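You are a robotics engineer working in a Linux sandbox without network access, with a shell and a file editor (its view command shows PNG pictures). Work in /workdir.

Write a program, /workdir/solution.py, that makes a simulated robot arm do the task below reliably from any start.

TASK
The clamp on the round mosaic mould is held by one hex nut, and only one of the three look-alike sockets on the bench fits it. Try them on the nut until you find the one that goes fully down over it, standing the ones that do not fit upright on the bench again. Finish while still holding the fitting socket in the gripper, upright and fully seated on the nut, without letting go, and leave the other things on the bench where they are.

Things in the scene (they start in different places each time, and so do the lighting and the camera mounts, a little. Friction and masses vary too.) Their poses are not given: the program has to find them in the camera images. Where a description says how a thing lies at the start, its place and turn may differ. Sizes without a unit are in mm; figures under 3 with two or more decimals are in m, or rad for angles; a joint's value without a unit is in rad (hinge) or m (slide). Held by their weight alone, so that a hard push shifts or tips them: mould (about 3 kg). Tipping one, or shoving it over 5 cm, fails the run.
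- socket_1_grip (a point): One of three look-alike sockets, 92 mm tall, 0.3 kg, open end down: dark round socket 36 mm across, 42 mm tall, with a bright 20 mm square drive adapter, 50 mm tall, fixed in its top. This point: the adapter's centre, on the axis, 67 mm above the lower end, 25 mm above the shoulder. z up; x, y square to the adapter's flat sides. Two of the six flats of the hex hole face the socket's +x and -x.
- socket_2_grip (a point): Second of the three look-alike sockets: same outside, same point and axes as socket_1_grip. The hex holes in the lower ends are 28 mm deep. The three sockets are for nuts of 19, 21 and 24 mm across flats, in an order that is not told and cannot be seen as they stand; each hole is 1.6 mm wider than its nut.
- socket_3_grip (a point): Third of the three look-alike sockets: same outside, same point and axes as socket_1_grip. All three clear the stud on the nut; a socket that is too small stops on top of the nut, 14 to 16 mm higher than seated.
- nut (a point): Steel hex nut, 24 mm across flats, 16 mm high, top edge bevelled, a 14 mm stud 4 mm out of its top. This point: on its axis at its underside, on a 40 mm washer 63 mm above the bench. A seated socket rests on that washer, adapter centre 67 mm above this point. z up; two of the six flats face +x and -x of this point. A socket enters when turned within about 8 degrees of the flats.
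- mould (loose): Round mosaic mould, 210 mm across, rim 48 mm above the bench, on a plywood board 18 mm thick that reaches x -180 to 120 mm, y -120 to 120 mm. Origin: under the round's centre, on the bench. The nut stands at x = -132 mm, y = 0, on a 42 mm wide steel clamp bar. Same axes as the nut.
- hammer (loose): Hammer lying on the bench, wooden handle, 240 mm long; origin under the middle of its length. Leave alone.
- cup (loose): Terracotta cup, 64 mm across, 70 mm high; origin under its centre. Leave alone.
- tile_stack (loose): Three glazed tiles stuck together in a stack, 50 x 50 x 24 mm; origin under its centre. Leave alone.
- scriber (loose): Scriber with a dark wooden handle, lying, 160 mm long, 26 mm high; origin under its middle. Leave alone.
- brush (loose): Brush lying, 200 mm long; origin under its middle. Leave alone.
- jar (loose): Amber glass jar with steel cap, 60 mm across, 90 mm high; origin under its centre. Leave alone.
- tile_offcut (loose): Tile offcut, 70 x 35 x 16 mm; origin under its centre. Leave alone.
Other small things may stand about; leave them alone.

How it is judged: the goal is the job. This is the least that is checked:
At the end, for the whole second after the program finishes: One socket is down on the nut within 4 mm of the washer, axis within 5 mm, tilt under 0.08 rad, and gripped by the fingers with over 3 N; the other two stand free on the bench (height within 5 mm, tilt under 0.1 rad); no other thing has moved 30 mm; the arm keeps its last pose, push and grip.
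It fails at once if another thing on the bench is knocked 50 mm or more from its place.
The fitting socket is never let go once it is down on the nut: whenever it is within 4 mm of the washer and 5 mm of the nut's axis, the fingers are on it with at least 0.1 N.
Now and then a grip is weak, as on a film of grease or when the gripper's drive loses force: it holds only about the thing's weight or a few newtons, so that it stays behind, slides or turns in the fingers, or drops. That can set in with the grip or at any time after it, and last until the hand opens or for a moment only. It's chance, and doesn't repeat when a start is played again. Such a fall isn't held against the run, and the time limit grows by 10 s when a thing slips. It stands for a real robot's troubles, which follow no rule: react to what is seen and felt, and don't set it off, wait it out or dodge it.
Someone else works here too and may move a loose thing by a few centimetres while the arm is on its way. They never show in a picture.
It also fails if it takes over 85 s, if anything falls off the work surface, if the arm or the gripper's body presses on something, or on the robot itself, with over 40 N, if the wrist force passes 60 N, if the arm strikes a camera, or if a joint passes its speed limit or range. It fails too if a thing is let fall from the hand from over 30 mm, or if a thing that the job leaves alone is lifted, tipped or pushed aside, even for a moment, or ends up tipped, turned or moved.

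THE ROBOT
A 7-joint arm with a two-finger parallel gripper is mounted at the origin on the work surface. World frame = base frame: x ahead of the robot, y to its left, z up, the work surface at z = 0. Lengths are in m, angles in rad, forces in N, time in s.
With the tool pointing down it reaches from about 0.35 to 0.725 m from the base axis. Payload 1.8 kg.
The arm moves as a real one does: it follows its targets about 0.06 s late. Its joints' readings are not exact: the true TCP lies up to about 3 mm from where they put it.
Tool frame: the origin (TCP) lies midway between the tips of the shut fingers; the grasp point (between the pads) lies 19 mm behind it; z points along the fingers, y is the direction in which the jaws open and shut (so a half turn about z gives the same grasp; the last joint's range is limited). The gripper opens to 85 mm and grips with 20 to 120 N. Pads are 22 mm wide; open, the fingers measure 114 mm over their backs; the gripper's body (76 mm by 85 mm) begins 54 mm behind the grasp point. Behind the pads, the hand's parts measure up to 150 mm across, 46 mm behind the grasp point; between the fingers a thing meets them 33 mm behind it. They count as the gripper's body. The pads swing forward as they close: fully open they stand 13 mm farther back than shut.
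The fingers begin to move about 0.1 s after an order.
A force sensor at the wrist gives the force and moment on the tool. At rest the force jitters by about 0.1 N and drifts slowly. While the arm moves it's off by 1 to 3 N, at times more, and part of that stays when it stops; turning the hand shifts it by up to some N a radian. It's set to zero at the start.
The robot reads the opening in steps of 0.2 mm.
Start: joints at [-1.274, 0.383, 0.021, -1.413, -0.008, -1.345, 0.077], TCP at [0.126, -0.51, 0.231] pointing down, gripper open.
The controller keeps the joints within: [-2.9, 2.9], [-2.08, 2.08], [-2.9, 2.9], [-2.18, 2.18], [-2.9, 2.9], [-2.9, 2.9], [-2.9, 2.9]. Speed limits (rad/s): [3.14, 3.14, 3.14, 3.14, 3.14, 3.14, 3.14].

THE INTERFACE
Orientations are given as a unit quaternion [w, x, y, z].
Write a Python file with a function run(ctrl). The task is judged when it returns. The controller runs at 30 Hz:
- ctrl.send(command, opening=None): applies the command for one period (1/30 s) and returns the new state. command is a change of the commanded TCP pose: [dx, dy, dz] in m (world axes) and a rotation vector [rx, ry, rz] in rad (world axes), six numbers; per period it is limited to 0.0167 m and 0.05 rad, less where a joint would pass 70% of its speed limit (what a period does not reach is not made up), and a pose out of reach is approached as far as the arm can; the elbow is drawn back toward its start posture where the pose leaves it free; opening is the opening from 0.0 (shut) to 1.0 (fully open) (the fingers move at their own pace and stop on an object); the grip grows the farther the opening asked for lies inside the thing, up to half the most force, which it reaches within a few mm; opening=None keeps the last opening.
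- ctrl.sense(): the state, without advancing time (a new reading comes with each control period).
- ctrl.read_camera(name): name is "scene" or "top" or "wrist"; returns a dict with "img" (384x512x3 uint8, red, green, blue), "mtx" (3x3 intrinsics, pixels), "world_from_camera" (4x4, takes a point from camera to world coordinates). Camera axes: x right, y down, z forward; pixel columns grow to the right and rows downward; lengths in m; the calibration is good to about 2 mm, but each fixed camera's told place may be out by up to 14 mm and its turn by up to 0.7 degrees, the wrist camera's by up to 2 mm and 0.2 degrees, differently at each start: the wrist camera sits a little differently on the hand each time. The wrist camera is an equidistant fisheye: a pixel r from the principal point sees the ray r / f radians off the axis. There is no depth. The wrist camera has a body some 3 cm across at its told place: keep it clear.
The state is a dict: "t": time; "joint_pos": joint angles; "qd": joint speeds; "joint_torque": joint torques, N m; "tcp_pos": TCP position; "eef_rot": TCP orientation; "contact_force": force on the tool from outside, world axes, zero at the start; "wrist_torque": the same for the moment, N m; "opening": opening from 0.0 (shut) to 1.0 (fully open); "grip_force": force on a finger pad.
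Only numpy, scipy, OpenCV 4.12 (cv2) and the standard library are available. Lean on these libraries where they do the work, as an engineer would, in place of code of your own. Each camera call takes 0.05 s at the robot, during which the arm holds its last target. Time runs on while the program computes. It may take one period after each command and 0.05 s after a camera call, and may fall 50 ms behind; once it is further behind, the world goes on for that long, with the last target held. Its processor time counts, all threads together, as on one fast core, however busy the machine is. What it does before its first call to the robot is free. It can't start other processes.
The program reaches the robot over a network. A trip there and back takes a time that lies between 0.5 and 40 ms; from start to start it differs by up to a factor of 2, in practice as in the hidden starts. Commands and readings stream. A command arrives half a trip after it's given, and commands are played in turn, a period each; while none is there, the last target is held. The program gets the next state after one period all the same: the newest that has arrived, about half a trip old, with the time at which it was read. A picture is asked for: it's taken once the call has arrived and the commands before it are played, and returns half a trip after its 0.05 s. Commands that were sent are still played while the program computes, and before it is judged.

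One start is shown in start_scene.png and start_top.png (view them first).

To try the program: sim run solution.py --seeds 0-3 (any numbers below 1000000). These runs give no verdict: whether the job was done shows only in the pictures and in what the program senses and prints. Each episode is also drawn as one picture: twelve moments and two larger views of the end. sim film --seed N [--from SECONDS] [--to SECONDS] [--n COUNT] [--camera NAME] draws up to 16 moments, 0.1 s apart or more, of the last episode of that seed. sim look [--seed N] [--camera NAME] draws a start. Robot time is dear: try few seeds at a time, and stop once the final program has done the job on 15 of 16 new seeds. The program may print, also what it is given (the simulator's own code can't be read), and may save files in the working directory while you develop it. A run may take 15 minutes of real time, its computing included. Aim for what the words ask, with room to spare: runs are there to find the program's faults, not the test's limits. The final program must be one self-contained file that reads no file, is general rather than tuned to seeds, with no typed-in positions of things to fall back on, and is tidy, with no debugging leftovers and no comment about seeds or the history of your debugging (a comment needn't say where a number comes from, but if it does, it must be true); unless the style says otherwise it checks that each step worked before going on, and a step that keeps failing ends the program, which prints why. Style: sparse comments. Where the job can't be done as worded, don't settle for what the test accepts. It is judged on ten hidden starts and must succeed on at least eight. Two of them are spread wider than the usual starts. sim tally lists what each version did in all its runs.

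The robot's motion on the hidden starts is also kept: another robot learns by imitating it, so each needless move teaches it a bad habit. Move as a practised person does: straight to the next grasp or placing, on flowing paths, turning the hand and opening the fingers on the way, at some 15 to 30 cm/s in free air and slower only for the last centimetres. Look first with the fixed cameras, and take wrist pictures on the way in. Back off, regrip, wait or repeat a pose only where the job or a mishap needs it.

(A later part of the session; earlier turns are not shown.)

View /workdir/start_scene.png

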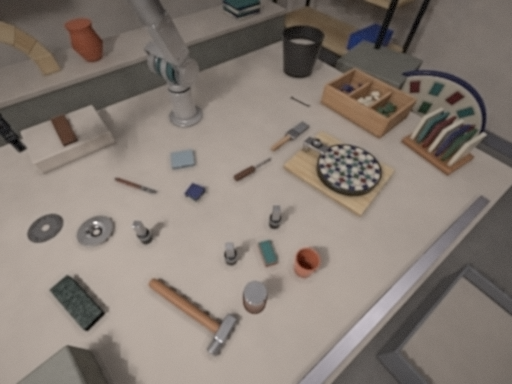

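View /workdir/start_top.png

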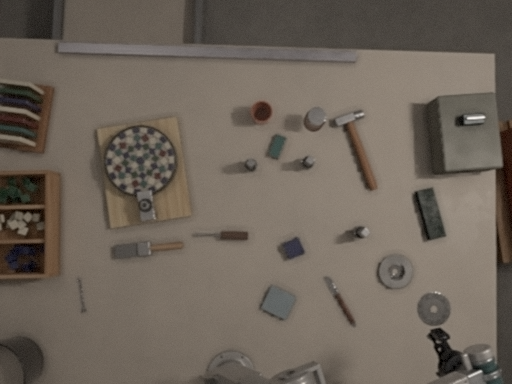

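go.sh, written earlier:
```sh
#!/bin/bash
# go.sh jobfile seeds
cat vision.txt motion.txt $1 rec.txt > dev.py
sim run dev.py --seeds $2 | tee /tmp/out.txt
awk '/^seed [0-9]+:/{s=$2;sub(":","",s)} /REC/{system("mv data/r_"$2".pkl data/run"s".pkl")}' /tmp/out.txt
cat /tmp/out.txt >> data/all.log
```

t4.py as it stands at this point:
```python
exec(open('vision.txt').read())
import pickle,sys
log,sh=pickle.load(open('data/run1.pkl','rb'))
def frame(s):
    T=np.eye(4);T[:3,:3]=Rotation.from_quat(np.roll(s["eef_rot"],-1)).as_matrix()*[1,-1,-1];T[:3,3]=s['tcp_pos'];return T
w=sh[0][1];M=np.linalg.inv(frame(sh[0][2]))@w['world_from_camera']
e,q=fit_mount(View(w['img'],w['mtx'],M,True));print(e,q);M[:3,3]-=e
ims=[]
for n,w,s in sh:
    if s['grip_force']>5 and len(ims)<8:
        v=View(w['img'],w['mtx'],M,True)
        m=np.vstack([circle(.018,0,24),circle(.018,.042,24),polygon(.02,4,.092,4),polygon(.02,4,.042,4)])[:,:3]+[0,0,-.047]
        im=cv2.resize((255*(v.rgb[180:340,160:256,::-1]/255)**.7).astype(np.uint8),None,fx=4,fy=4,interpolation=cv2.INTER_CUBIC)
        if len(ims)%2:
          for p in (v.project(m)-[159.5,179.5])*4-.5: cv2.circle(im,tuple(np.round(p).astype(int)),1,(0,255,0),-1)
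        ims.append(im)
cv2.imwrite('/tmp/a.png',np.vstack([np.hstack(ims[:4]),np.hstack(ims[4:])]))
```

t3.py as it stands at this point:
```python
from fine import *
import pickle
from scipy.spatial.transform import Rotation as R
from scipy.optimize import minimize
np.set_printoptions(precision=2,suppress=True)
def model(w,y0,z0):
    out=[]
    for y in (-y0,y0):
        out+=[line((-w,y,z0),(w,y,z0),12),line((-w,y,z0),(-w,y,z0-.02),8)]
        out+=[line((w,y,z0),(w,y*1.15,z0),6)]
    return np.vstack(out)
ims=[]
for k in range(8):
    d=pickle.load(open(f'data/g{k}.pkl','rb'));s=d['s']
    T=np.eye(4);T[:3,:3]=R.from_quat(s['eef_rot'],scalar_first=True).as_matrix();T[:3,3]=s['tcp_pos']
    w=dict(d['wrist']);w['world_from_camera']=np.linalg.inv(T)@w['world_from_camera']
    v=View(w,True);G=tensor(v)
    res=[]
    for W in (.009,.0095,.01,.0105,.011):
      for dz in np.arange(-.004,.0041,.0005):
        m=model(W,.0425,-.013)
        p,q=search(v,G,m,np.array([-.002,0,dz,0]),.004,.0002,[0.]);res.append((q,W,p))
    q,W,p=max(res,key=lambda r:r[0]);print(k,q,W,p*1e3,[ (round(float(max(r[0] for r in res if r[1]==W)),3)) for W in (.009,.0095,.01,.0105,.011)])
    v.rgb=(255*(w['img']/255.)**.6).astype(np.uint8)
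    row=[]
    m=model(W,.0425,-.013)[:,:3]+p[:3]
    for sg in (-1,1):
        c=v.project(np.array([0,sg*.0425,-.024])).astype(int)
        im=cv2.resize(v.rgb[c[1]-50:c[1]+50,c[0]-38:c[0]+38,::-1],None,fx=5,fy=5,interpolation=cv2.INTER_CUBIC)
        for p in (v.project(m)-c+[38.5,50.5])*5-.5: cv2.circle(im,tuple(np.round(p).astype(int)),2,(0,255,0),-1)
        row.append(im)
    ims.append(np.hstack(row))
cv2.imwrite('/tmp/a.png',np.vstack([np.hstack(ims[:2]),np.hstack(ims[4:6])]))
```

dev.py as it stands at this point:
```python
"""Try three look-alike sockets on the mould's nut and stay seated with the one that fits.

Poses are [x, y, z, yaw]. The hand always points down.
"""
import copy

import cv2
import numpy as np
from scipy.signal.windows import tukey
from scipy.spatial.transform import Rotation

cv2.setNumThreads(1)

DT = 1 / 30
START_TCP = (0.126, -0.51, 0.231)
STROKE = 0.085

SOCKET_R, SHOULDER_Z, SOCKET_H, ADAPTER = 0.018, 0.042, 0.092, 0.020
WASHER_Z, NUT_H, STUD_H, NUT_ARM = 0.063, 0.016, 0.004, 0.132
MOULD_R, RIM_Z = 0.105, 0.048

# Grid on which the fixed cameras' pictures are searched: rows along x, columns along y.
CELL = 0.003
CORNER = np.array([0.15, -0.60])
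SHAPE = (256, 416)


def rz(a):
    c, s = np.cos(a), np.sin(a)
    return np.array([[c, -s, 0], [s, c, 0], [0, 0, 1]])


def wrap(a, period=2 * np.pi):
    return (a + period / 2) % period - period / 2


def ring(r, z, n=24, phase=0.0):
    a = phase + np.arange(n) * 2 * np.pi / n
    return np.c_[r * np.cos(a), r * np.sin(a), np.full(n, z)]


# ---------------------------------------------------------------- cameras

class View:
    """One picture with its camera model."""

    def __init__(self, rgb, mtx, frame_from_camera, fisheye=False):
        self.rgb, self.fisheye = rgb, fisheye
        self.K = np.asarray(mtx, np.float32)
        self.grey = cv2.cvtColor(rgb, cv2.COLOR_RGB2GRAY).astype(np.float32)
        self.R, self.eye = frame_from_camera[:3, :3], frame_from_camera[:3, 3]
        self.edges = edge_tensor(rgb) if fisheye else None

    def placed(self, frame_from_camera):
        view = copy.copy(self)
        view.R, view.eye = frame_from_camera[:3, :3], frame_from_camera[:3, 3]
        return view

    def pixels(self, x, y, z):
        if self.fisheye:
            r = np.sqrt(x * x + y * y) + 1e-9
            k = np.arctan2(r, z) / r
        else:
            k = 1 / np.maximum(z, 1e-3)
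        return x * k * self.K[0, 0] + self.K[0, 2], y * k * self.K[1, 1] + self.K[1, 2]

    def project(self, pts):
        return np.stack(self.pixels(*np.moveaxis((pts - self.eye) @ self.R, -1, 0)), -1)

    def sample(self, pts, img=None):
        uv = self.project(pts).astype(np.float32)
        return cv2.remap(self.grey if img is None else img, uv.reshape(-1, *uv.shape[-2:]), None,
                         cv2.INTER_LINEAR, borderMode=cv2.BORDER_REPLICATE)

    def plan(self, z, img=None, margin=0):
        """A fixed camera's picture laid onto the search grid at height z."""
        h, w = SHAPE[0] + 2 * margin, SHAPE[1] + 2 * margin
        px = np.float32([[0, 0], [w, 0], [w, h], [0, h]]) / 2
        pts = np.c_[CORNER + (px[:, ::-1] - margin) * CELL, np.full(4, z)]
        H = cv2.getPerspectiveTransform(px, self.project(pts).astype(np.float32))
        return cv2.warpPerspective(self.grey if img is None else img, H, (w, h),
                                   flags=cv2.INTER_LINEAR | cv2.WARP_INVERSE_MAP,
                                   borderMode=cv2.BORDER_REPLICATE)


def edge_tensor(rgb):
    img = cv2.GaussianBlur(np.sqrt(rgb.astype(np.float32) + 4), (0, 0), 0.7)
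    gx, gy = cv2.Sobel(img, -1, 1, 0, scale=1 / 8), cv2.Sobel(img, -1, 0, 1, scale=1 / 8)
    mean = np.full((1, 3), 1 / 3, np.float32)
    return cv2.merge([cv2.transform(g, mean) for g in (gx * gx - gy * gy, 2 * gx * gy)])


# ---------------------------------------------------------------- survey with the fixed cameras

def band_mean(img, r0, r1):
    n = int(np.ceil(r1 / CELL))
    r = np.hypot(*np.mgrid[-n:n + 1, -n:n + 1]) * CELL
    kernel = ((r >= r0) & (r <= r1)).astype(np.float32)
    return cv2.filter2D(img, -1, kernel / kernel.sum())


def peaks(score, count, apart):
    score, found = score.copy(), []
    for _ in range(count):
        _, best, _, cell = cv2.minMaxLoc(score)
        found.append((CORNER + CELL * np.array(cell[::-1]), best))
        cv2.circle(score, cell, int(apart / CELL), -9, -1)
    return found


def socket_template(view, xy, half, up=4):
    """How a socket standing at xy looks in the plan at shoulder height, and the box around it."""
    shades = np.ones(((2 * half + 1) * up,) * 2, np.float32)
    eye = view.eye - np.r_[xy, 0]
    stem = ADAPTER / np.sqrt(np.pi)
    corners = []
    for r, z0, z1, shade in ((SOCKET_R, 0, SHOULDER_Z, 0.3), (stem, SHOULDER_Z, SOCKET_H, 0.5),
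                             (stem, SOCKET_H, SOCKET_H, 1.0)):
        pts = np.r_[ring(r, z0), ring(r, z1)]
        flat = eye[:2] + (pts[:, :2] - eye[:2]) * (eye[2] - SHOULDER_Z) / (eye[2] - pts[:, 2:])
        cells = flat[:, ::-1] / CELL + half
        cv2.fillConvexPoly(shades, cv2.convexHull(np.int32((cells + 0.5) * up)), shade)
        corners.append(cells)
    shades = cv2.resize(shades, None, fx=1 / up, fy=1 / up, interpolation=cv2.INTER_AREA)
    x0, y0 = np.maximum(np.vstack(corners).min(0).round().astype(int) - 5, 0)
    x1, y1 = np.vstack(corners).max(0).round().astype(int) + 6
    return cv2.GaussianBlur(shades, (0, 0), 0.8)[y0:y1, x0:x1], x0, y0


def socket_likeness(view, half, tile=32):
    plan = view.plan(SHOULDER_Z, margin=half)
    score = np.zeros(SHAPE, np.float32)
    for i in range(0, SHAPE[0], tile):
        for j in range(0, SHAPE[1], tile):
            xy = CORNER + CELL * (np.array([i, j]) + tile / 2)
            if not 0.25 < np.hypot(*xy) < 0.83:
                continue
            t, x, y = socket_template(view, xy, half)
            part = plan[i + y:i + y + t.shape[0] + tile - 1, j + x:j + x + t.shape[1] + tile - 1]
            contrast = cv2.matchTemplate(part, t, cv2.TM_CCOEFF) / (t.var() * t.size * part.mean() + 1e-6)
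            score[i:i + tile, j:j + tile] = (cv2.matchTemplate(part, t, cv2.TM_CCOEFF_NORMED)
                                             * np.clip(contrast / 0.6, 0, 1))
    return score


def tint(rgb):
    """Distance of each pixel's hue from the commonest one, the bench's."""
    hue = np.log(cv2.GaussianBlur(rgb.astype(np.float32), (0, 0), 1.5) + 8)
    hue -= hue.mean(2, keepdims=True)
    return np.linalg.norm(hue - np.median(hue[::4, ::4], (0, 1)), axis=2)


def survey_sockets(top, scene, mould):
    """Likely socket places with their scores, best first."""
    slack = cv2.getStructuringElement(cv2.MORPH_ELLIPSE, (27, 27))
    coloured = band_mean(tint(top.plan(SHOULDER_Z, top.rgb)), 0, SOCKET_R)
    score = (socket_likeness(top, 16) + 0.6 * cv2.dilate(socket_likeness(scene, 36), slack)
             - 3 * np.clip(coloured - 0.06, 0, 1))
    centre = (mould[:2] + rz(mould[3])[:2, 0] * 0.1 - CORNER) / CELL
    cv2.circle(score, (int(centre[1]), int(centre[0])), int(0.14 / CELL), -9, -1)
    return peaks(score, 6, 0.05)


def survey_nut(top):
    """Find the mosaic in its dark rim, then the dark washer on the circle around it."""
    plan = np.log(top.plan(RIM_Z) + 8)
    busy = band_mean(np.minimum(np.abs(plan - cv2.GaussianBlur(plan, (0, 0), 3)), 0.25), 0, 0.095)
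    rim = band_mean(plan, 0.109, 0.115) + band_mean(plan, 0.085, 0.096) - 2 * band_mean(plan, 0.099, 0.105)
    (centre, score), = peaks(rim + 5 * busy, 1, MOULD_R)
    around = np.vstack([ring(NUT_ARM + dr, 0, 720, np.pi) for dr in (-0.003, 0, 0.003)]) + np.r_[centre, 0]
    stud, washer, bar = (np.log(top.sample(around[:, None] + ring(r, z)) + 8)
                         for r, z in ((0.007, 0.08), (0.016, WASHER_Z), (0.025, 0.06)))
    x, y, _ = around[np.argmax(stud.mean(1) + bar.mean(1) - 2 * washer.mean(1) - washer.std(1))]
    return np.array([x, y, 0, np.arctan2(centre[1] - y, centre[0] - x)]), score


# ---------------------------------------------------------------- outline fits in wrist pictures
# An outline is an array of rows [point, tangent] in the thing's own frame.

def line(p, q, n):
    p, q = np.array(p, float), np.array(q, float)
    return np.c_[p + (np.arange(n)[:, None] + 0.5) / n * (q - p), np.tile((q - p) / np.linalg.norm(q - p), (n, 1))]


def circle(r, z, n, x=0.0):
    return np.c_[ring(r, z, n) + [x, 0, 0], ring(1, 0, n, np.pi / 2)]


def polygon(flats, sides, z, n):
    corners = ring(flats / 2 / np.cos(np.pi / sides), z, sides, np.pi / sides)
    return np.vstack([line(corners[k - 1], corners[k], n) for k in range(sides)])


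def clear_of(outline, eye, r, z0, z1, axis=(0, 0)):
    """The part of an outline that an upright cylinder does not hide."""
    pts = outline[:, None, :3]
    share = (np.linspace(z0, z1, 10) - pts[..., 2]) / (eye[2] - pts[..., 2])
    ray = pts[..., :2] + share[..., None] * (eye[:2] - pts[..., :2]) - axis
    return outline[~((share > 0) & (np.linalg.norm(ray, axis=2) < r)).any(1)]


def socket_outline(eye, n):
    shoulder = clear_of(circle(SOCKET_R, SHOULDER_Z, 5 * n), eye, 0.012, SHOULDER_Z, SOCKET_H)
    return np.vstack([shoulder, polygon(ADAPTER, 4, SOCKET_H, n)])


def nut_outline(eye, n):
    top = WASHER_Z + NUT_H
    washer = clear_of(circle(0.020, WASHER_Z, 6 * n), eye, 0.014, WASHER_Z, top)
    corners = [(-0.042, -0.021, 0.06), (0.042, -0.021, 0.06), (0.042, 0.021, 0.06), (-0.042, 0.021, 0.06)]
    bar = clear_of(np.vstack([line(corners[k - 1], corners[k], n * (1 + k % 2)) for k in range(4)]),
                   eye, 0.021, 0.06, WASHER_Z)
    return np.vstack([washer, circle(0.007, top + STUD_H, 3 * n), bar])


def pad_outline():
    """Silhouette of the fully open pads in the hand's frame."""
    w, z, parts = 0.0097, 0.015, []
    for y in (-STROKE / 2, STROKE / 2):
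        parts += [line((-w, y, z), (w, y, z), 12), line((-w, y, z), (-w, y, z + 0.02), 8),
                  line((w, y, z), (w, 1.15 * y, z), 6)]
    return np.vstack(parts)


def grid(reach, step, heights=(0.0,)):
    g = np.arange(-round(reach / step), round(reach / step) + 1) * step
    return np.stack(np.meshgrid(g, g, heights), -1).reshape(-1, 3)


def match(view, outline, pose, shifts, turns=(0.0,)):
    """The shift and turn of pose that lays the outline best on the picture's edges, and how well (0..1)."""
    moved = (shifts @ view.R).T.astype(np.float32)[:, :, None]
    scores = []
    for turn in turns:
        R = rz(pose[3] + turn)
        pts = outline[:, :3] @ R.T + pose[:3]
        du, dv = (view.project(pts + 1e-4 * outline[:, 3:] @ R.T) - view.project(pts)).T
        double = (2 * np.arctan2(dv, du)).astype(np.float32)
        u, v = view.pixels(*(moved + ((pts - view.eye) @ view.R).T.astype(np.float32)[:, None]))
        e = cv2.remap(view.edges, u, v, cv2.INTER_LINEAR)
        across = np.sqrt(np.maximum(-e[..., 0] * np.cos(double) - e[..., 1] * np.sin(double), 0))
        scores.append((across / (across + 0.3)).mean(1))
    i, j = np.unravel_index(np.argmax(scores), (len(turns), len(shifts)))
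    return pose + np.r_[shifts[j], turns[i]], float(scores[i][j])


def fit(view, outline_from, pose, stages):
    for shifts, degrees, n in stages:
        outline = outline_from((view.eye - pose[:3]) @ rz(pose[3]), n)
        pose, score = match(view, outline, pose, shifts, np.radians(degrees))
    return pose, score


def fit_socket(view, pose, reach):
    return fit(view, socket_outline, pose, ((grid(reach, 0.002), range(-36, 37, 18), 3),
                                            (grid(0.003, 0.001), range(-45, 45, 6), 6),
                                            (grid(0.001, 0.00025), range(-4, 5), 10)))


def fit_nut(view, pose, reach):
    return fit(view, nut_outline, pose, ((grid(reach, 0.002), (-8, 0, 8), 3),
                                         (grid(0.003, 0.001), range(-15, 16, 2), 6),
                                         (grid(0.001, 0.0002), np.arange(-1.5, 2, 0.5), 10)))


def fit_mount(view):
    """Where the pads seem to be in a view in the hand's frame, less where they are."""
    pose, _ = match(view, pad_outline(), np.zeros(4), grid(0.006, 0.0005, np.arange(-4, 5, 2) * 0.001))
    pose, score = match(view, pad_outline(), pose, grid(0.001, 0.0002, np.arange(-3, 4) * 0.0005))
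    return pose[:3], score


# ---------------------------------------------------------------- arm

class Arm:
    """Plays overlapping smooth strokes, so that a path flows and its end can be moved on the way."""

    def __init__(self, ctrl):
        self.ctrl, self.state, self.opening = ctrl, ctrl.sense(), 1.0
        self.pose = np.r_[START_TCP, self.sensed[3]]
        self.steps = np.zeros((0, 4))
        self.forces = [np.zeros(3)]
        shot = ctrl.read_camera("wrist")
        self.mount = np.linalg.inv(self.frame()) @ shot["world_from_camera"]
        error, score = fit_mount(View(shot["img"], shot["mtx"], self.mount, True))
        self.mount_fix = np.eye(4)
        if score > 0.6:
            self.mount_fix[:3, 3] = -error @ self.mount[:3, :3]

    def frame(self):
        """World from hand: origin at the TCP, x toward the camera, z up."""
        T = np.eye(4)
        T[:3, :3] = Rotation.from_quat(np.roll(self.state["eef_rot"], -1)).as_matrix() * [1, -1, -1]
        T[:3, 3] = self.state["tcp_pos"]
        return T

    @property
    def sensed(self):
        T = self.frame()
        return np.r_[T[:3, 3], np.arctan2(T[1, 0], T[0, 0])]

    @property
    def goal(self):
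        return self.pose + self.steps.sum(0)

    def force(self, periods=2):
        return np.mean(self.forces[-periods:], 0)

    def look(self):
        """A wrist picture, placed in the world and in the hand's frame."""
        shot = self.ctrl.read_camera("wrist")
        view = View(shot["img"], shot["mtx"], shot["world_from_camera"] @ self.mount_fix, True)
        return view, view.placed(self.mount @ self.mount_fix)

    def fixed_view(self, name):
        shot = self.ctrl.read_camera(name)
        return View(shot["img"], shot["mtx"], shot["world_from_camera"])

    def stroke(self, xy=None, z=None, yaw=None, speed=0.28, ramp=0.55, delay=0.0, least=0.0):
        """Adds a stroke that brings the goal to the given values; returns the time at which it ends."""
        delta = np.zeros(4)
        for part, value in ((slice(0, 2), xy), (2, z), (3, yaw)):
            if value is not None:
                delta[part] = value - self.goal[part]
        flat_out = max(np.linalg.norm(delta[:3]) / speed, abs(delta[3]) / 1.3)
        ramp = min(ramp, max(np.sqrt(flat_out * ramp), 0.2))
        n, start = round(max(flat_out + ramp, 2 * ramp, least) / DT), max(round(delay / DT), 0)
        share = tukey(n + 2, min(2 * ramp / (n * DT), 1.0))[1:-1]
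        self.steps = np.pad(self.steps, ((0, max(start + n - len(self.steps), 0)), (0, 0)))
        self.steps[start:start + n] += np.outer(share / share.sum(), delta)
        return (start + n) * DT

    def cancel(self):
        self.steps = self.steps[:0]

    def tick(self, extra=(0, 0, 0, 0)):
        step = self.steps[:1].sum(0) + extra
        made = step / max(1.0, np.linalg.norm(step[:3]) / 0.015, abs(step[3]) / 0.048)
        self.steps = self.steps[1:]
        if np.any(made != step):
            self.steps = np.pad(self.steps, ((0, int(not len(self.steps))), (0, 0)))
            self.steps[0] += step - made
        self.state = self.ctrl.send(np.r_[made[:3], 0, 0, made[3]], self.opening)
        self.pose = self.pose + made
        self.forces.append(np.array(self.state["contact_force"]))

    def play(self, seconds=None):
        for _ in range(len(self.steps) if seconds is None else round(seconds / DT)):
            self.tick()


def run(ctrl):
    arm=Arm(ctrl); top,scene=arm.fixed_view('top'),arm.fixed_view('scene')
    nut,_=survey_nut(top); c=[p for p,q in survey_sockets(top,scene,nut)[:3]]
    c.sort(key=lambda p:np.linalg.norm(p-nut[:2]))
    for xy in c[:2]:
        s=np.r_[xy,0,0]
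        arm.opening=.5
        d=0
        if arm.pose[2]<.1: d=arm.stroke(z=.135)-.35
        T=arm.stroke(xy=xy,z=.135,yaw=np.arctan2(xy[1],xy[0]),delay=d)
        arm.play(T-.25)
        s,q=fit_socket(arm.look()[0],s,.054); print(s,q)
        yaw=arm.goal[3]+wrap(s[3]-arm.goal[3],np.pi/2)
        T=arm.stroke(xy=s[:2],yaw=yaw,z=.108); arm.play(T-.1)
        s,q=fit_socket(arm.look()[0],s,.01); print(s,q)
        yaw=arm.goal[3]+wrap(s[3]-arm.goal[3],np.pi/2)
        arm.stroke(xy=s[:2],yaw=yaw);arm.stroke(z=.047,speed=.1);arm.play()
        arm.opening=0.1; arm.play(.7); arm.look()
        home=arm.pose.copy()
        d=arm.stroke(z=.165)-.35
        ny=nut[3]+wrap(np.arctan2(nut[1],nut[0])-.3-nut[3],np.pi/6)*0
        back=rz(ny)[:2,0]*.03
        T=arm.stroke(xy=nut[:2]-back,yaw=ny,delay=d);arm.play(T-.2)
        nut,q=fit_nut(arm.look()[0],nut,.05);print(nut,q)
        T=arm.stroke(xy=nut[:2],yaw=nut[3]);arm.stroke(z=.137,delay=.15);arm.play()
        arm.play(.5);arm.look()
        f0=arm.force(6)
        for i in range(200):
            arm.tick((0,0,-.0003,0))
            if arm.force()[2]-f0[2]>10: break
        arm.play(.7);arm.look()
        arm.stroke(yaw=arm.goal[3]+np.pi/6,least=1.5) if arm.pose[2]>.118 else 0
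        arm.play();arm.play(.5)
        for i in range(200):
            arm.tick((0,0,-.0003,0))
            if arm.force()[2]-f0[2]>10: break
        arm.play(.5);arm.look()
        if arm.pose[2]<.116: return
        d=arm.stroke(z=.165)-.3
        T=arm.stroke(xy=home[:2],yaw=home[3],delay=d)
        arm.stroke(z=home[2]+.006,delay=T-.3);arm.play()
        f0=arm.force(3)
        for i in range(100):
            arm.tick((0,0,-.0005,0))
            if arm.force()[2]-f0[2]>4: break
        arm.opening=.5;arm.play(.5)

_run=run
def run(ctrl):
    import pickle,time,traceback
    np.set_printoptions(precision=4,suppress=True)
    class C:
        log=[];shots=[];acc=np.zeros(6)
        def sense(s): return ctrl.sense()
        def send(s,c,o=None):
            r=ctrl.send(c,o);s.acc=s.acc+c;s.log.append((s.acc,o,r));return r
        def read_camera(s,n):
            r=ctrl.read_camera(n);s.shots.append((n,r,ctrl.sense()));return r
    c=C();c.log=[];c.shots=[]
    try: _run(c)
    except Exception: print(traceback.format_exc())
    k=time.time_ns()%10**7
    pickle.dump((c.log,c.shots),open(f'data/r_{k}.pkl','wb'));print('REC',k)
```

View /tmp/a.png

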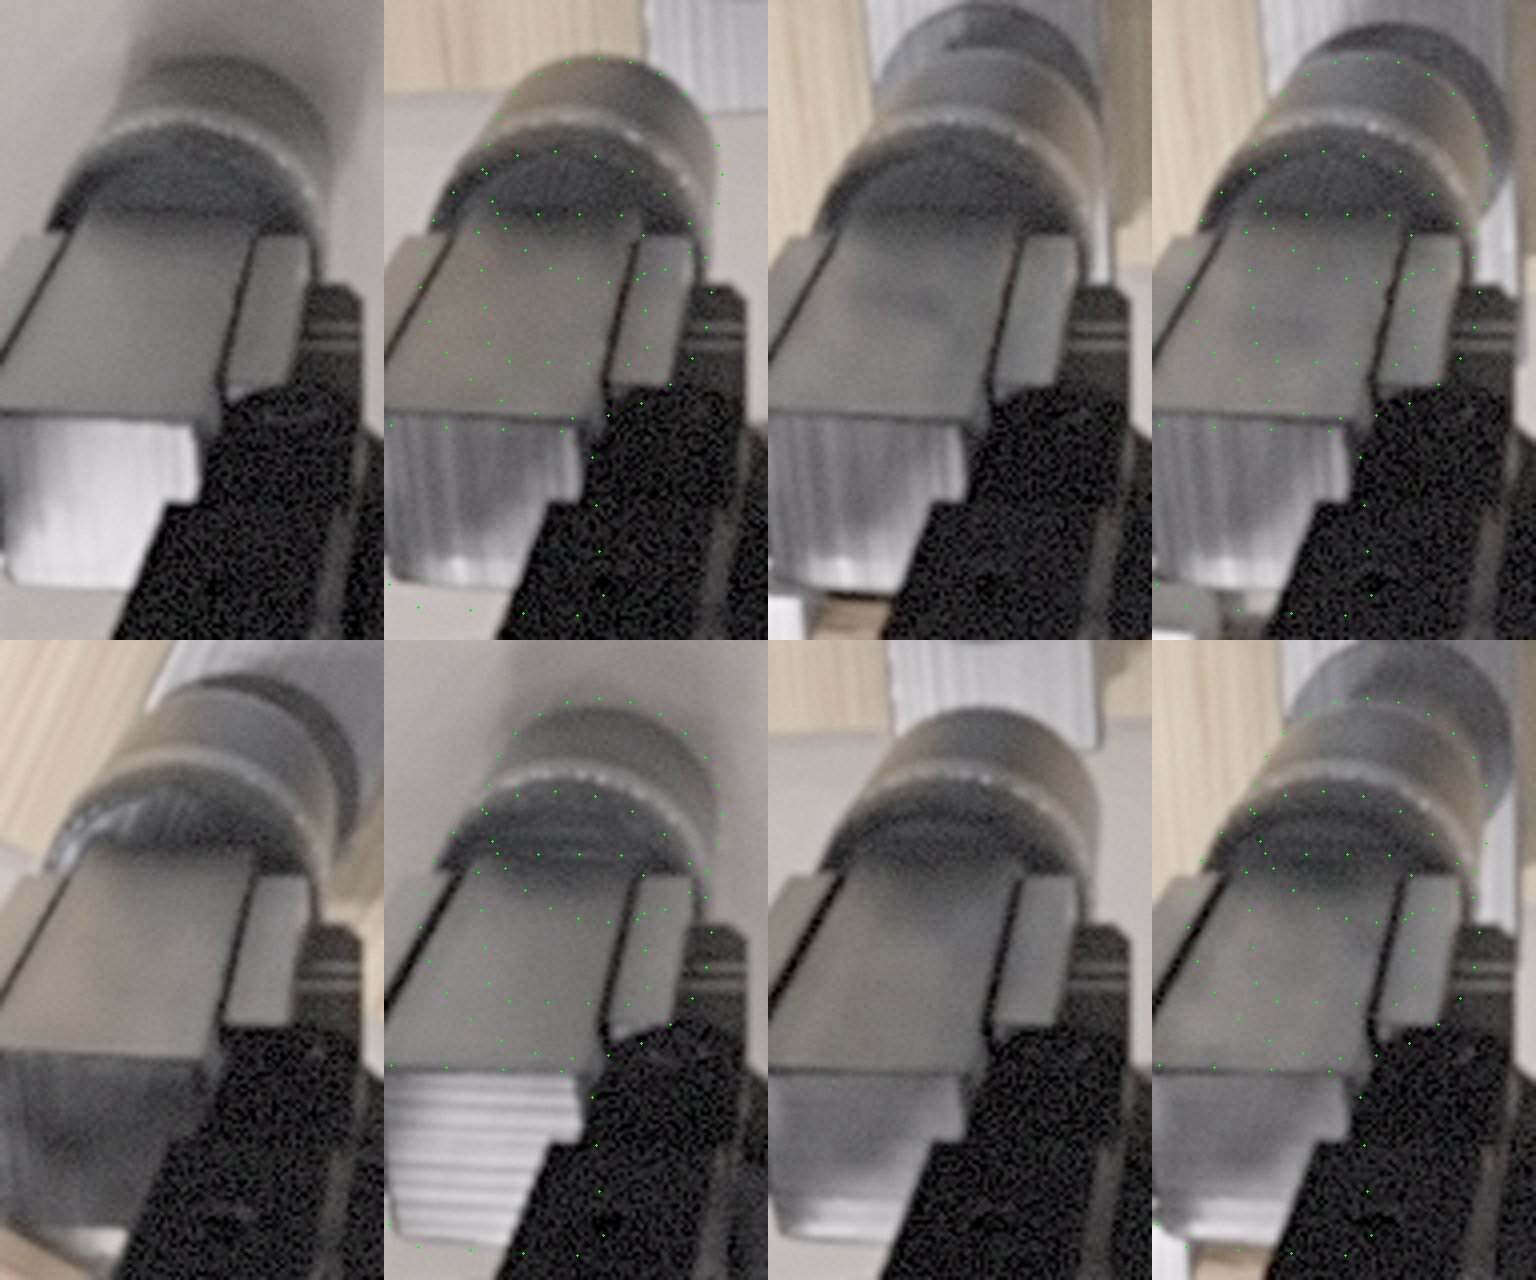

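```bash
cd /workdir; cat >> vision.txt <<'E'

def held_outline(tilt):
    """What the wrist camera sees of a socket between the pads, tilted about the adapter's centre."""
    h = ADAPTER / 2
    rim = circle(SOCKET_R, 0, 48)
    parts = np.vstack([rim[rim[:, :2] @ (0.94, -0.34) > 0.004],
                       line((h, -0.008, SOCKET_H), (h, 0.008, SOCKET_H), 12),
                       line((-h, -0.003, SOCKET_H), (-h, 0.008, SOCKET_H), 8)])
    R = Rotation.from_euler("y", tilt).as_matrix()
    centre = (0, 0, 0.067)
    return np.c_[(parts[:, :3] - centre) @ R.T + centre, parts[:, 3:] @ R.T]
E
cat > lib.py <<'E'
exec(open('vision.txt').read())
import pickle,sys,time
np.set_printoptions(precision=2,suppress=True,linewidth=170)
def frame(s):
    T=np.eye(4);T[:3,:3]=Rotation.from_quat(np.roll(s["eef_rot"],-1)).as_matrix()*[1,-1,-1];T[:3,3]=s['tcp_pos'];return T
def load(k):
    log,sh=pickle.load(open(f'data/run{k}.pkl','rb'))
    w=sh[0][1];M=np.linalg.inv(frame(sh[0][2]))@w['world_from_camera']
    e,q=fit_mount(View(w['img'],w['mtx'],M,True));F=np.eye(4);F[:3,3]=-e@M[:3,:3]
    return log,sh,M@F,F
E
cat > t4.py <<'E'
exec(open('lib.py').read())
log,sh,M,F=load(1)
for n,w,s in sh:
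    if s['grip_force']>5:
        v=View(w['img'],w['mtx'],M,True);p0=np.array([0,0,-.0466,0])
        p,q=match(v,held_outline(0),p0,grid(.004,.0002))
        sh3=np.stack(np.meshgrid(np.arange(-.005,.005,.00025),[0],np.arange(-.02,.008,.001)),-1).reshape(-1,3)
        r=[(*match(v,held_outline(t),p0,sh3),t) for t in np.arange(-.1,.101,.01)]
        b=max(r,key=lambda r:r[1])
        print('%.1f'%s['t'],p*1e3,'%.2f'%q,'|',b[0]*1e3,'%.2f %.2f'%b[1:], '| bands',[round(match(v,(lambda c:c[c[:,:2]@(0.94,-0.34)>.004])(circle(.018,z,48)),p,grid(0,1))[1],2) for z in np.arange(.02,.045,.002)])
for k,pts in ((0,[(.393,-.255,.366),(.444,-.171,.41)]),(1,[(.558,.006,-.2),(.549,-.291,-.57)])):
    d=pickle.load(open(f'data/g{k}.pkl','rb'))['top'];v=View(d['img'],d['mtx'],d['world_from_camera']);v.edges=edge_tensor(v.rgb)
    for x,y,a in pts:
        p,q=match(v,socket_outline(v.eye-[x,y,0],6),np.array([x,y,0,0]),grid(.004,.001),np.radians(range(-45,45,5)));print(p,a,q)
E
python t4.py
```

```text
5.7 [  1.    0.2 -46.6   0. ] 0.53 | [ -2.5   0.  -53.6   0. ] 0.56 -0.02 | bands [0.13, 0.18, 0.43, 0.54, 0.57, 0.5, 0.56, 0.71, 0.72, 0.64, 0.48, 0.46, 0.49]
7.9 [  2.    0.8 -46.6   0. ] 0.59 | [  0.5   0.  -48.6   0. ] 0.63 0.01 | bands [0.27, 0.26, 0.23, 0.3, 0.52, 0.57, 0.51, 0.56, 0.72, 0.73, 0.65, 0.54, 0.5]
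9.0 [  2.2   0.6 -46.6   0. ] 0.56 | [  4.    0.  -46.6   0. ] 0.68 -0.07 | bands [0.16, 0.15, 0.2, 0.25, 0.44, 0.51, 0.52, 0.5, 0.68, 0.73, 0.68, 0.57, 0.5]
11.4 [  2.2   0.4 -46.6   0. ] 0.54 | [ -0.5   0.  -51.6   0. ] 0.62 -0.01 | bands [0.18, 0.19, 0.22, 0.23, 0.44, 0.57, 0.55, 0.5, 0.65, 0.75, 0.73, 0.6, 0.51]
14.0 [  2.2   0.4 -46.6   0. ] 0.57 | [ -0.25   0.   -50.6    0.  ] 0.64 -0.01 | bands [0.26, 0.26, 0.23, 0.23, 0.42, 0.51, 0.51, 0.44, 0.66, 0.72, 0.68, 0.58, 0.53]
21.9 [ -0.2   0.6 -46.6   0. ] 0.53 | [ -2.    0.  -44.6   0. ] 0.58 -0.03 | bands [0.12, 0.13, 0.26, 0.48, 0.55, 0.5, 0.46, 0.61, 0.72, 0.65, 0.52, 0.44, 0.36]
25.0 [  0.2   0.8 -46.6   0. ] 0.58 | [ -1.25   0.   -48.6    0.  ] 0.63 0.01 | bands [0.27, 0.25, 0.22, 0.33, 0.52, 0.57, 0.53, 0.52, 0.72, 0.71, 0.59, 0.54, 0.54]
26.1 [  0.4  -1.6 -46.6   0. ] 0.47 | [ -1.75   0.   -49.6    0.  ] 0.51 0.01 | bands [0.15, 0.16, 0.18, 0.23, 0.29, 0.4, 0.5, 0.53, 0.54, 0.54, 0.58, 0.55, 0.52]
28.9 [  0.2   1.  -46.6   0. ] 0.53 | [  0.5   0.  -49.6   0. ] 0.64 -0.06 | bands [0.08, 0.12, 0.2, 0.31, 0.46, 0.53, 0.52, 0.54, 0.67, 0.7, 0.59, 0.55, 0.47]
32.9 [  0.8  -1.2 -46.6   0. ] 0.64 | [ -2.75   0.   -53.6    0.  ] 0.70 -0.04 | bands [0.28, 0.3, 0.23, 0.15, 0.2, 0.34, 0.48, 0.51, 0.48, 0.53, 0.57, 0.56, 0.45]
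[ 0.4  -0.25  0.    0.35] 0.366 0.6320216655731201
[ 0.44 -0.17  0.    0.52] 0.41 0.6860131621360779
[ 0.55  0.01  0.   -0.09] -0.2 0.5867964625358582
[ 0.55 -0.29  0.    0.09] -0.57 0.5536623001098633
```

```bash
cd /workdir; python - <<'E'
s=open('vision.txt').read()
s=s[:s.index('\ndef held_outline')]
s=s.replace("        self.edges = edge_tensor(rgb) if fisheye else None\n","        self.edges = edge_tensor(rgb)\n")
s=s.replace('''def pad_outline():''','''def held_outline(tilt=0.0):
    """Lower rim, bright band and top face of a socket between the pads, tilted about the adapter's centre."""
    rims = np.vstack([circle(SOCKET_R, z, n) for z, n in ((0, 48), (0.029, 24), (0.037, 24))])
    parts = np.vstack([rims[rims[:, :2] @ (0.94, -0.34) > 0.004],
                       line((0.0100, -0.008, SOCKET_H), (0.0100, 0.008, SOCKET_H), 12),
                       line((-0.0088, -0.003, SOCKET_H), (-0.0088, 0.008, SOCKET_H), 8)])
    R, centre = Rotation.from_euler("y", tilt).as_matrix(), (0, 0, 0.067)
    return np.c_[(parts[:, :3] - centre) @ R.T + centre, parts[:, 3:] @ R.T]


def pad_outline():''')
s=s.replace('''def fit_socket(view, pose, reach):
    return fit(view, socket_outline, pose, ((grid(reach, 0.002), range(-36, 37, 18), 3),''','''def fit_socket(view, pose, reach, others):
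    shifts = grid(reach, 0.002)
    for other in others:
        shifts = shifts[np.linalg.norm(pose[:2] + shifts[:, :2] - other[:2], axis=1) > 0.03]
    return fit(view, socket_outline, pose, ((shifts, range(-36, 37, 18), 3),''')
s+='''
def fit_held(view, held):
    """The held socket's pose in the hand's frame, its tilt, and the fit's score."""
    steady, score = match(view, held_outline(), held, grid(0.002, 0.0002))
    slides = np.stack(np.meshgrid(np.arange(-4, 5) * 0.001, 0, np.arange(-32, 7) * 0.001), -1).reshape(-1, 3)
    (slid, slid_score), tilt = max(((match(view, held_outline(t), held, slides), t)
                                    for t in np.arange(-4, 5) * 0.04), key=lambda r: r[0][1])
    print('   held', (steady-held)*1e3, round(score,2), (slid-held)*1e3, tilt, round(slid_score,2))
    return (slid, tilt, slid_score) if slid_score > score + 0.1 else (steady, 0.0, score)
'''
open('vision.txt','w').write(s)
E
cat > job2.txt <<'E'

# ---------------------------------------------------------------- the job

OPEN, SHUT = 0.5, 0.1
GRIP_Z = 0.047
HOVER_Z, CARRY_Z = 0.14, 0.162
PRESS = 7.0


class Failure(Exception):
    pass


class Slip(Exception):
    pass


def unit(v):
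    return v / max(np.linalg.norm(v), 1e-9)


def heading(pose):
    return np.arctan2(pose[1], pose[0])


class Job:
    def __init__(self, ctrl):
        self.arm = arm = Arm(ctrl)
        top, scene = arm.fixed_view("top"), arm.fixed_view("scene")
        self.nut, score = survey_nut(top)
        if score < 1.0:
            raise Failure("the mould is not to be seen")
        found = [fit(top, socket_outline, np.r_[xy, 0, 0], [(grid(0.003, 0.001), range(-45, 45, 6), 6)])[0]
                 for xy, _ in survey_sockets(top, scene, self.nut)]
        self.sockets = sorted(found[:3], key=lambda s: np.linalg.norm(s[:2] - self.nut[:2]))
        self.bias = None
        self.held = None

    def log(self,*a): print('%.1f'%self.arm.state['t'],*a)

    def others(self, socket):
        return [s for s in self.sockets if s is not socket]

    def grip_yaw(self, socket, near):
        """The least turn from near that squares the pads with the adapter and keeps off the neighbours."""
        def cost(yaw):
            gaps = [np.linalg.norm(np.maximum(np.abs((s[:3] - socket[:3]) @ rz(yaw))[:2] - (0.02, 0.05), 0))
                    for s in self.others(socket)]
            return (abs(yaw - near) + 200 * max(0.03 - min(gaps), 0)
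                    + 10 * max(abs(yaw - heading(socket)) - 1.9, 0))
        return min(near + wrap(socket[3] - near, np.pi / 2) + np.arange(-2, 3) * np.pi / 2, key=cost)

    def travel(self, xy, z, yaw, clear_z):
        """Plans a rise that bends into the way across once the TCP is above clear_z."""
        arm, delay = self.arm, 0.0
        if arm.goal[2] < clear_z:
            arm.stroke(z=z, ramp=0.45)
            risen = arm.pose[2] + np.cumsum(arm.steps[:, 2]) >= clear_z
            delay = np.argmax(risen) * DT - 0.2
        return arm.stroke(xy, z, yaw, ramp=0.75, delay=delay)

    def viewpoint(self, target, yaw, short, back):
        """Just short of target, where the wrist camera sees it past the fingers."""
        return target[:2] - short * unit(target[:2] - self.arm.goal[:2]) - back * rz(yaw)[:2, 0]

    def pick(self, socket):
        arm = self.arm
        arm.opening = OPEN
        yaw = self.grip_yaw(socket, heading(socket) + arm.goal[3] - heading(arm.goal))
        short = 0.025 if self.bias is None else 0.012
        arm.play(self.travel(self.viewpoint(socket, yaw, short, 0.01), HOVER_Z, yaw, 0.105) - 0.25)
        seen, score = fit_socket(arm.look()[0], socket, 0.06, self.others(socket))
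        self.log('socket',seen,(seen-socket)*[1e3,1e3,1,57.3],round(score,2))
        if self.bias is None:
            self.bias = seen[:2] - socket[:2]
            for thing in self.others(socket) + [self.nut]:
                thing[:2] += self.bias
        socket[:] = seen
        aligned = arm.stroke(socket[:2], yaw=self.grip_yaw(socket, arm.goal[3]), least=0.7)
        end = arm.stroke(z=GRIP_Z, speed=0.13, ramp=0.5, delay=aligned - 0.55)
        arm.play(end - 0.1)
        arm.opening = SHUT
        arm.play(0.45)
        self.held = np.r_[(socket[:3] - arm.sensed[:3]) @ rz(arm.sensed[3]) * [1, 0, 1], 0]
        self.home = arm.goal
        self.log('grip',self.held*1e3,arm.state['opening']*85,arm.state['grip_force'])

    def check(self):
        s=self.arm.state
        if s['grip_force']<30 or s['opening']*85<17:
            if not getattr(self,'said',0): self.log('SLIP',s['grip_force'],s['opening']*85)
            self.said=1

    def play(self,T=None):
        for _ in range(len(self.arm.steps) if T is None else round(T/DT)):
            self.arm.tick(); self.check()

    def over_nut(self, yaw):
        return self.nut[:2] - (rz(yaw) @ self.held[:3])[:2]

    def carry_to_nut(self):
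        arm = self.arm
        near = heading(self.nut) + 0.5 * (arm.goal[3] - heading(arm.goal))
        yaw = near + wrap(self.nut[3] - near, np.pi / 6)
        self.play(self.travel(self.viewpoint(self.nut, yaw, 0.03, 0.015), CARRY_Z, yaw, 0.14) - 0.25)
        world, hand = arm.look()
        nut, score = fit_nut(world, self.nut, 0.06)
        self.log('nut',nut,(nut-self.nut)*[1e3,1e3,1,57.3],round(score,2))
        self.nut = nut
        self.held, tilt, score = fit_held(hand, self.held)
        yaw += wrap(nut[3] - yaw, np.pi / 6)
        aligned = arm.stroke(self.over_nut(yaw), yaw=yaw, least=0.8)
        end = arm.stroke(z=WASHER_Z + NUT_H + STUD_H + 0.004 - self.held[2], speed=0.06, delay=aligned - 0.75)
        self.play(end - 0.2)

    def height(self):
        return self.arm.sensed[2] + self.held[2]

    def press(self, rest, speed=0.02, force=PRESS):
        """One period of feeling downward; returns the push."""
        push = self.arm.force()[2] - rest[2]
        v = speed if push < 2.0 else np.clip(0.0012 * (force - push), -0.02, speed)
        self.arm.tick((0, 0, -v * DT, 0)); self.check()
        return push

    def press_down(self, rest, seconds=3.0):
        firm = 0
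        for _ in range(round(seconds / DT)):
            firm = firm + 1 if self.press(rest) > 0.6 * PRESS else 0
            if firm >= 4:
                return

    def try_on_nut(self):
        arm = self.arm
        rest = arm.force(8)
        self.press_down(rest)
        self.log('A depth %.1f'%((WASHER_Z+NUT_H-self.height())*1e3),(arm.sensed-arm.pose)[:2]@rz(arm.pose[3])[:2,:2]*1e3,(arm.force()-rest)@rz(arm.pose[3]))
        if self.height() > WASHER_Z + 0.008:
            yaw = arm.goal[3] + np.copysign(np.pi / 6 + 0.02, heading(self.nut) - arm.goal[3])
            arm.stroke(self.over_nut(yaw), yaw=yaw, least=0.9)
            for _ in range(len(arm.steps) + 3):
                self.press(rest)
            self.press_down(rest)
            self.log('B depth %.1f'%((WASHER_Z+NUT_H-self.height())*1e3),(arm.sensed-arm.pose)[:2]@rz(arm.pose[3])[:2,:2]*1e3,(arm.force()-rest)@rz(arm.pose[3]))
        fit_held(arm.look()[1],self.held)
        return self.height() < WASHER_Z + 0.004

    def put_back(self):
        arm = self.arm
        across = self.travel(self.home[:2], CARRY_Z, self.home[3], 0.14)
        self.play(arm.stroke(z=0.004 - self.held[2], speed=0.2, ramp=0.5, delay=across - 0.4) - 0.15)
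        rest = arm.force(5)
        for _ in range(60):
            if self.press(rest) > 2.0: break
        self.log('down',self.height()*1e3)
        self.said=0
        arm.opening = OPEN
        arm.play(0.25)

    def work(self):
        for socket in self.sockets:
            self.pick(socket)
            self.carry_to_nut()
            if self.try_on_nut():
                return print('SEATED')
            self.put_back()
        raise Failure("no socket went down over the nut")


def run(ctrl):
    try:
        Job(ctrl).work()
    except Failure as reason:
        print("Stopped:", reason)
E
./go.sh job2.txt 2-5
```

```text
seed 2: ran (21.83 s, 0.13 s of it while the program computed)
  peaks (forces smoothed over 0.04 s; joint_speed as a share of its limit): {'wrist_N': 7.71, 'joint_speed': 0.45}; upsets: ['socket_1 was moved 19 mm at 13.2 s']
  printed:
    2.9 socket [ 0.5232 -0.0855  0.      0.0873] [-15.75    -2.5      0.      20.0015] 0.59
    4.7 grip [  0.39    -0.     -47.1309   0.    ] 19.259367681498826 61.11567735671997
    6.4 nut [ 0.4354  0.1708  0.     -0.3316] [-0.8    -3.8     0.      1.0001] 0.66
       held [-0.8  0.8  0.   0. ] 0.6 [1. 0. 4. 0.] 0.04 0.63
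    8.1 A depth 2.3 [0.2629 0.6693] [-0.6126  1.4397 10.5245]
    9.3 B depth 0.8 [-0.4504  0.4542] [0.1305 0.4313 7.4589]
       held [-0.6 -0.8  0.   0. ] 0.68 [-4.  0. -6.  0.] -0.04 0.69
    11.9 down 0.1259123965621778
    13.5 socket [ 0.519  -0.2142  0.     -0.6109] [0.75   1.25   0.     4.0003] 0.62
    15.3 grip [  0.0516  -0.     -47.4218   0.    ] 19.259367681498826 62.16748237609863
    17.4 nut [ 0.4352  0.1712  0.     -0.3316] [-0.2  0.4  0.   0. ] 0.66
       held [-1.4  0.   0.   0. ] 0.65 [2. 0. 5. 0.] 0.04 0.67
    19.0 A depth 1.2 [0.8128 0.2361] [-0.8497  1.1389  8.8295]
    20.5 B depth 16.1 [-0.2297 -0.4473] [-3.144   0.5181 10.0969]
       held [1.2 0.8 0.  0. ] 0.69 [-1.  0. -3.  0.] -0.04 0.68
    SEATED
    REC 9666988
seed 3: ran (36.94 s, 0.19 s of it while the program computed)
  peaks (forces smoothed over 0.04 s; joint_speed as a share of its limit): {'wrist_N': 10.47, 'joint_speed': 0.34}; upsets: ['socket_1 was moved 25 mm at 13.3 s']
  printed:
    3.0 socket [ 0.4888  0.0087  0.     -0.2443] [-3.25   10.75    0.      7.0005] 0.59
    4.7 grip [  0.8797   0.     -47.0549   0.    ] 19.259367681498826 61.499608755111694
    6.5 nut [0.4139 0.2993 0.     0.0611] [ 0.     -2.8     0.      1.0001] 0.65
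       held [0.4 0.4 0.  0. ] 0.62 [3. 0. 4. 0.] 0.04 0.65
    8.2 A depth 2.2 [0.194 0.53 ] [-1.3655  0.1706  9.9265]
    9.4 B depth 0.6 [1.2075 0.7385] [-0.204   0.665   8.5032]
       held [-0.2 -0.6  0.   0. ] 0.56 [-4.  0. -8.  0.] -0.04 0.58
    12.1 down 0.07318929279455377
    14.2 socket [ 0.6298 -0.2595  0.      0.8552] [-12.      23.75     0.      34.0025] 0.61
    16.3 grip [  0.2026   0.     -47.1316   0.    ] 19.259367681498826 62.25730061531067
    19.1 nut [0.4137 0.2991 0.     0.0698] [-0.2 -0.2  0.   0.5] 0.65
       held [0.2 0.4 0.  0. ] 0.64 [2. 0. 2. 0.] 0.04 0.65
    20.7 A depth 0.5 [0.2587 0.1713] [-2.0677  0.1284 10.366 ]
    21.9 B depth 0.4 [1.0682 0.4644] [1.5237 0.2205 6.933 ]
       held [0.8 0.  0.  0. ] 0.56 [-1.  0. -4.  0.] 0.0 0.57
    25.7 down 0.09201305979528174
    27.5 socket [ 0.5523 -0.4167  0.     -0.7679] [  1.5      5.5      0.     -35.0026] 0.62
    29.6 grip [ -0.4914   0.     -45.6911   0.    ] 19.473360655737704 61.15808025933802
    33.0 nut [0.4137 0.2985 0.     0.096 ] [ 0.     -0.6     0.      1.5001] 0.49
       held [0.2 1.6 0.  0. ] 0.53 [-2.  0. -3.  0.] 0.0 0.52
    35.5 A depth 16.2 [-0.7621  1.8626] [ 0.0008  3.7306 10.4194]
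       held [ 0.6 -1.2  0.   0. ] 0.62 [ 0.  0. -2.  0.] -0.04 0.64
    SEATED
    REC 6156992
seed 4: ran (10.09 s, 0.12 s of it while the program computed)
  peaks (forces smoothed over 0.04 s; joint_speed as a share of its limit): {'wrist_N': 8.13, 'joint_speed': 0.18}
  printed:
    2.8 socket [ 0.5683 -0.1202  0.      0.7156] [10.25  -1.25   0.    14.001] 0.67
    4.5 grip [  0.2376  -0.     -46.8287   0.    ] 19.259367681498826 62.365686893463135
    6.3 nut [ 0.5048  0.1732  0.     -0.3491] [-6.     -0.8     0.      1.0001] 0.63
       held [-1.   0.4  0.   0. ] 0.65 [-1.  0. -1.  0.] 0.0 0.65
    8.7 A depth 16.1 [ 0.0369 -0.0017] [-2.0419  1.0361 10.4456]
       held [ 0.4 -0.2  0.   0. ] 0.6 [-1.  0. -4.  0.] -0.04 0.65
    SEATED
    REC 9654623
seed 5: ran (10.93 s, 0.29 s of it while the program computed)
  peaks (forces smoothed over 0.04 s; joint_speed as a share of its limit): {'wrist_N': 7.38, 'joint_speed': 0.53}
  printed:
    2.8 socket [ 0.432  -0.0567  0.     -0.733 ] [-1.     -2.75    0.      3.0002] 0.6
    4.6 grip [  0.5302   0.     -47.2061   0.    ] 19.259367681498826 61.36566996574402
    6.5 nut [ 0.4788  0.2612  0.     -0.1745] [-2.8     0.6     0.      1.5001] 0.7
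       held [-0.2  0.8  0.   0. ] 0.64 [-2.  0. -4.  0.] 0.0 0.63
    8.2 A depth 1.1 [0.103  3.1767] [-0.503   1.3364  9.4526]
    9.6 B depth 16.1 [0.105  0.2446] [-0.3364 -0.8028  9.6654]
       held [ 0.  -0.2  0.   0. ] 0.66 [-4.  0. -8.  0.] -0.08 0.66
    SEATED
    REC 520082
seed 2 drawn, picture: /workdir/pics/film_15_2.png
seed 3 drawn, picture: /workdir/pics/film_15_3.png
seed 4 drawn, picture: /workdir/pics/film_15_4.png
seed 5 drawn, picture: /workdir/pics/film_15_5.png
4 run
```

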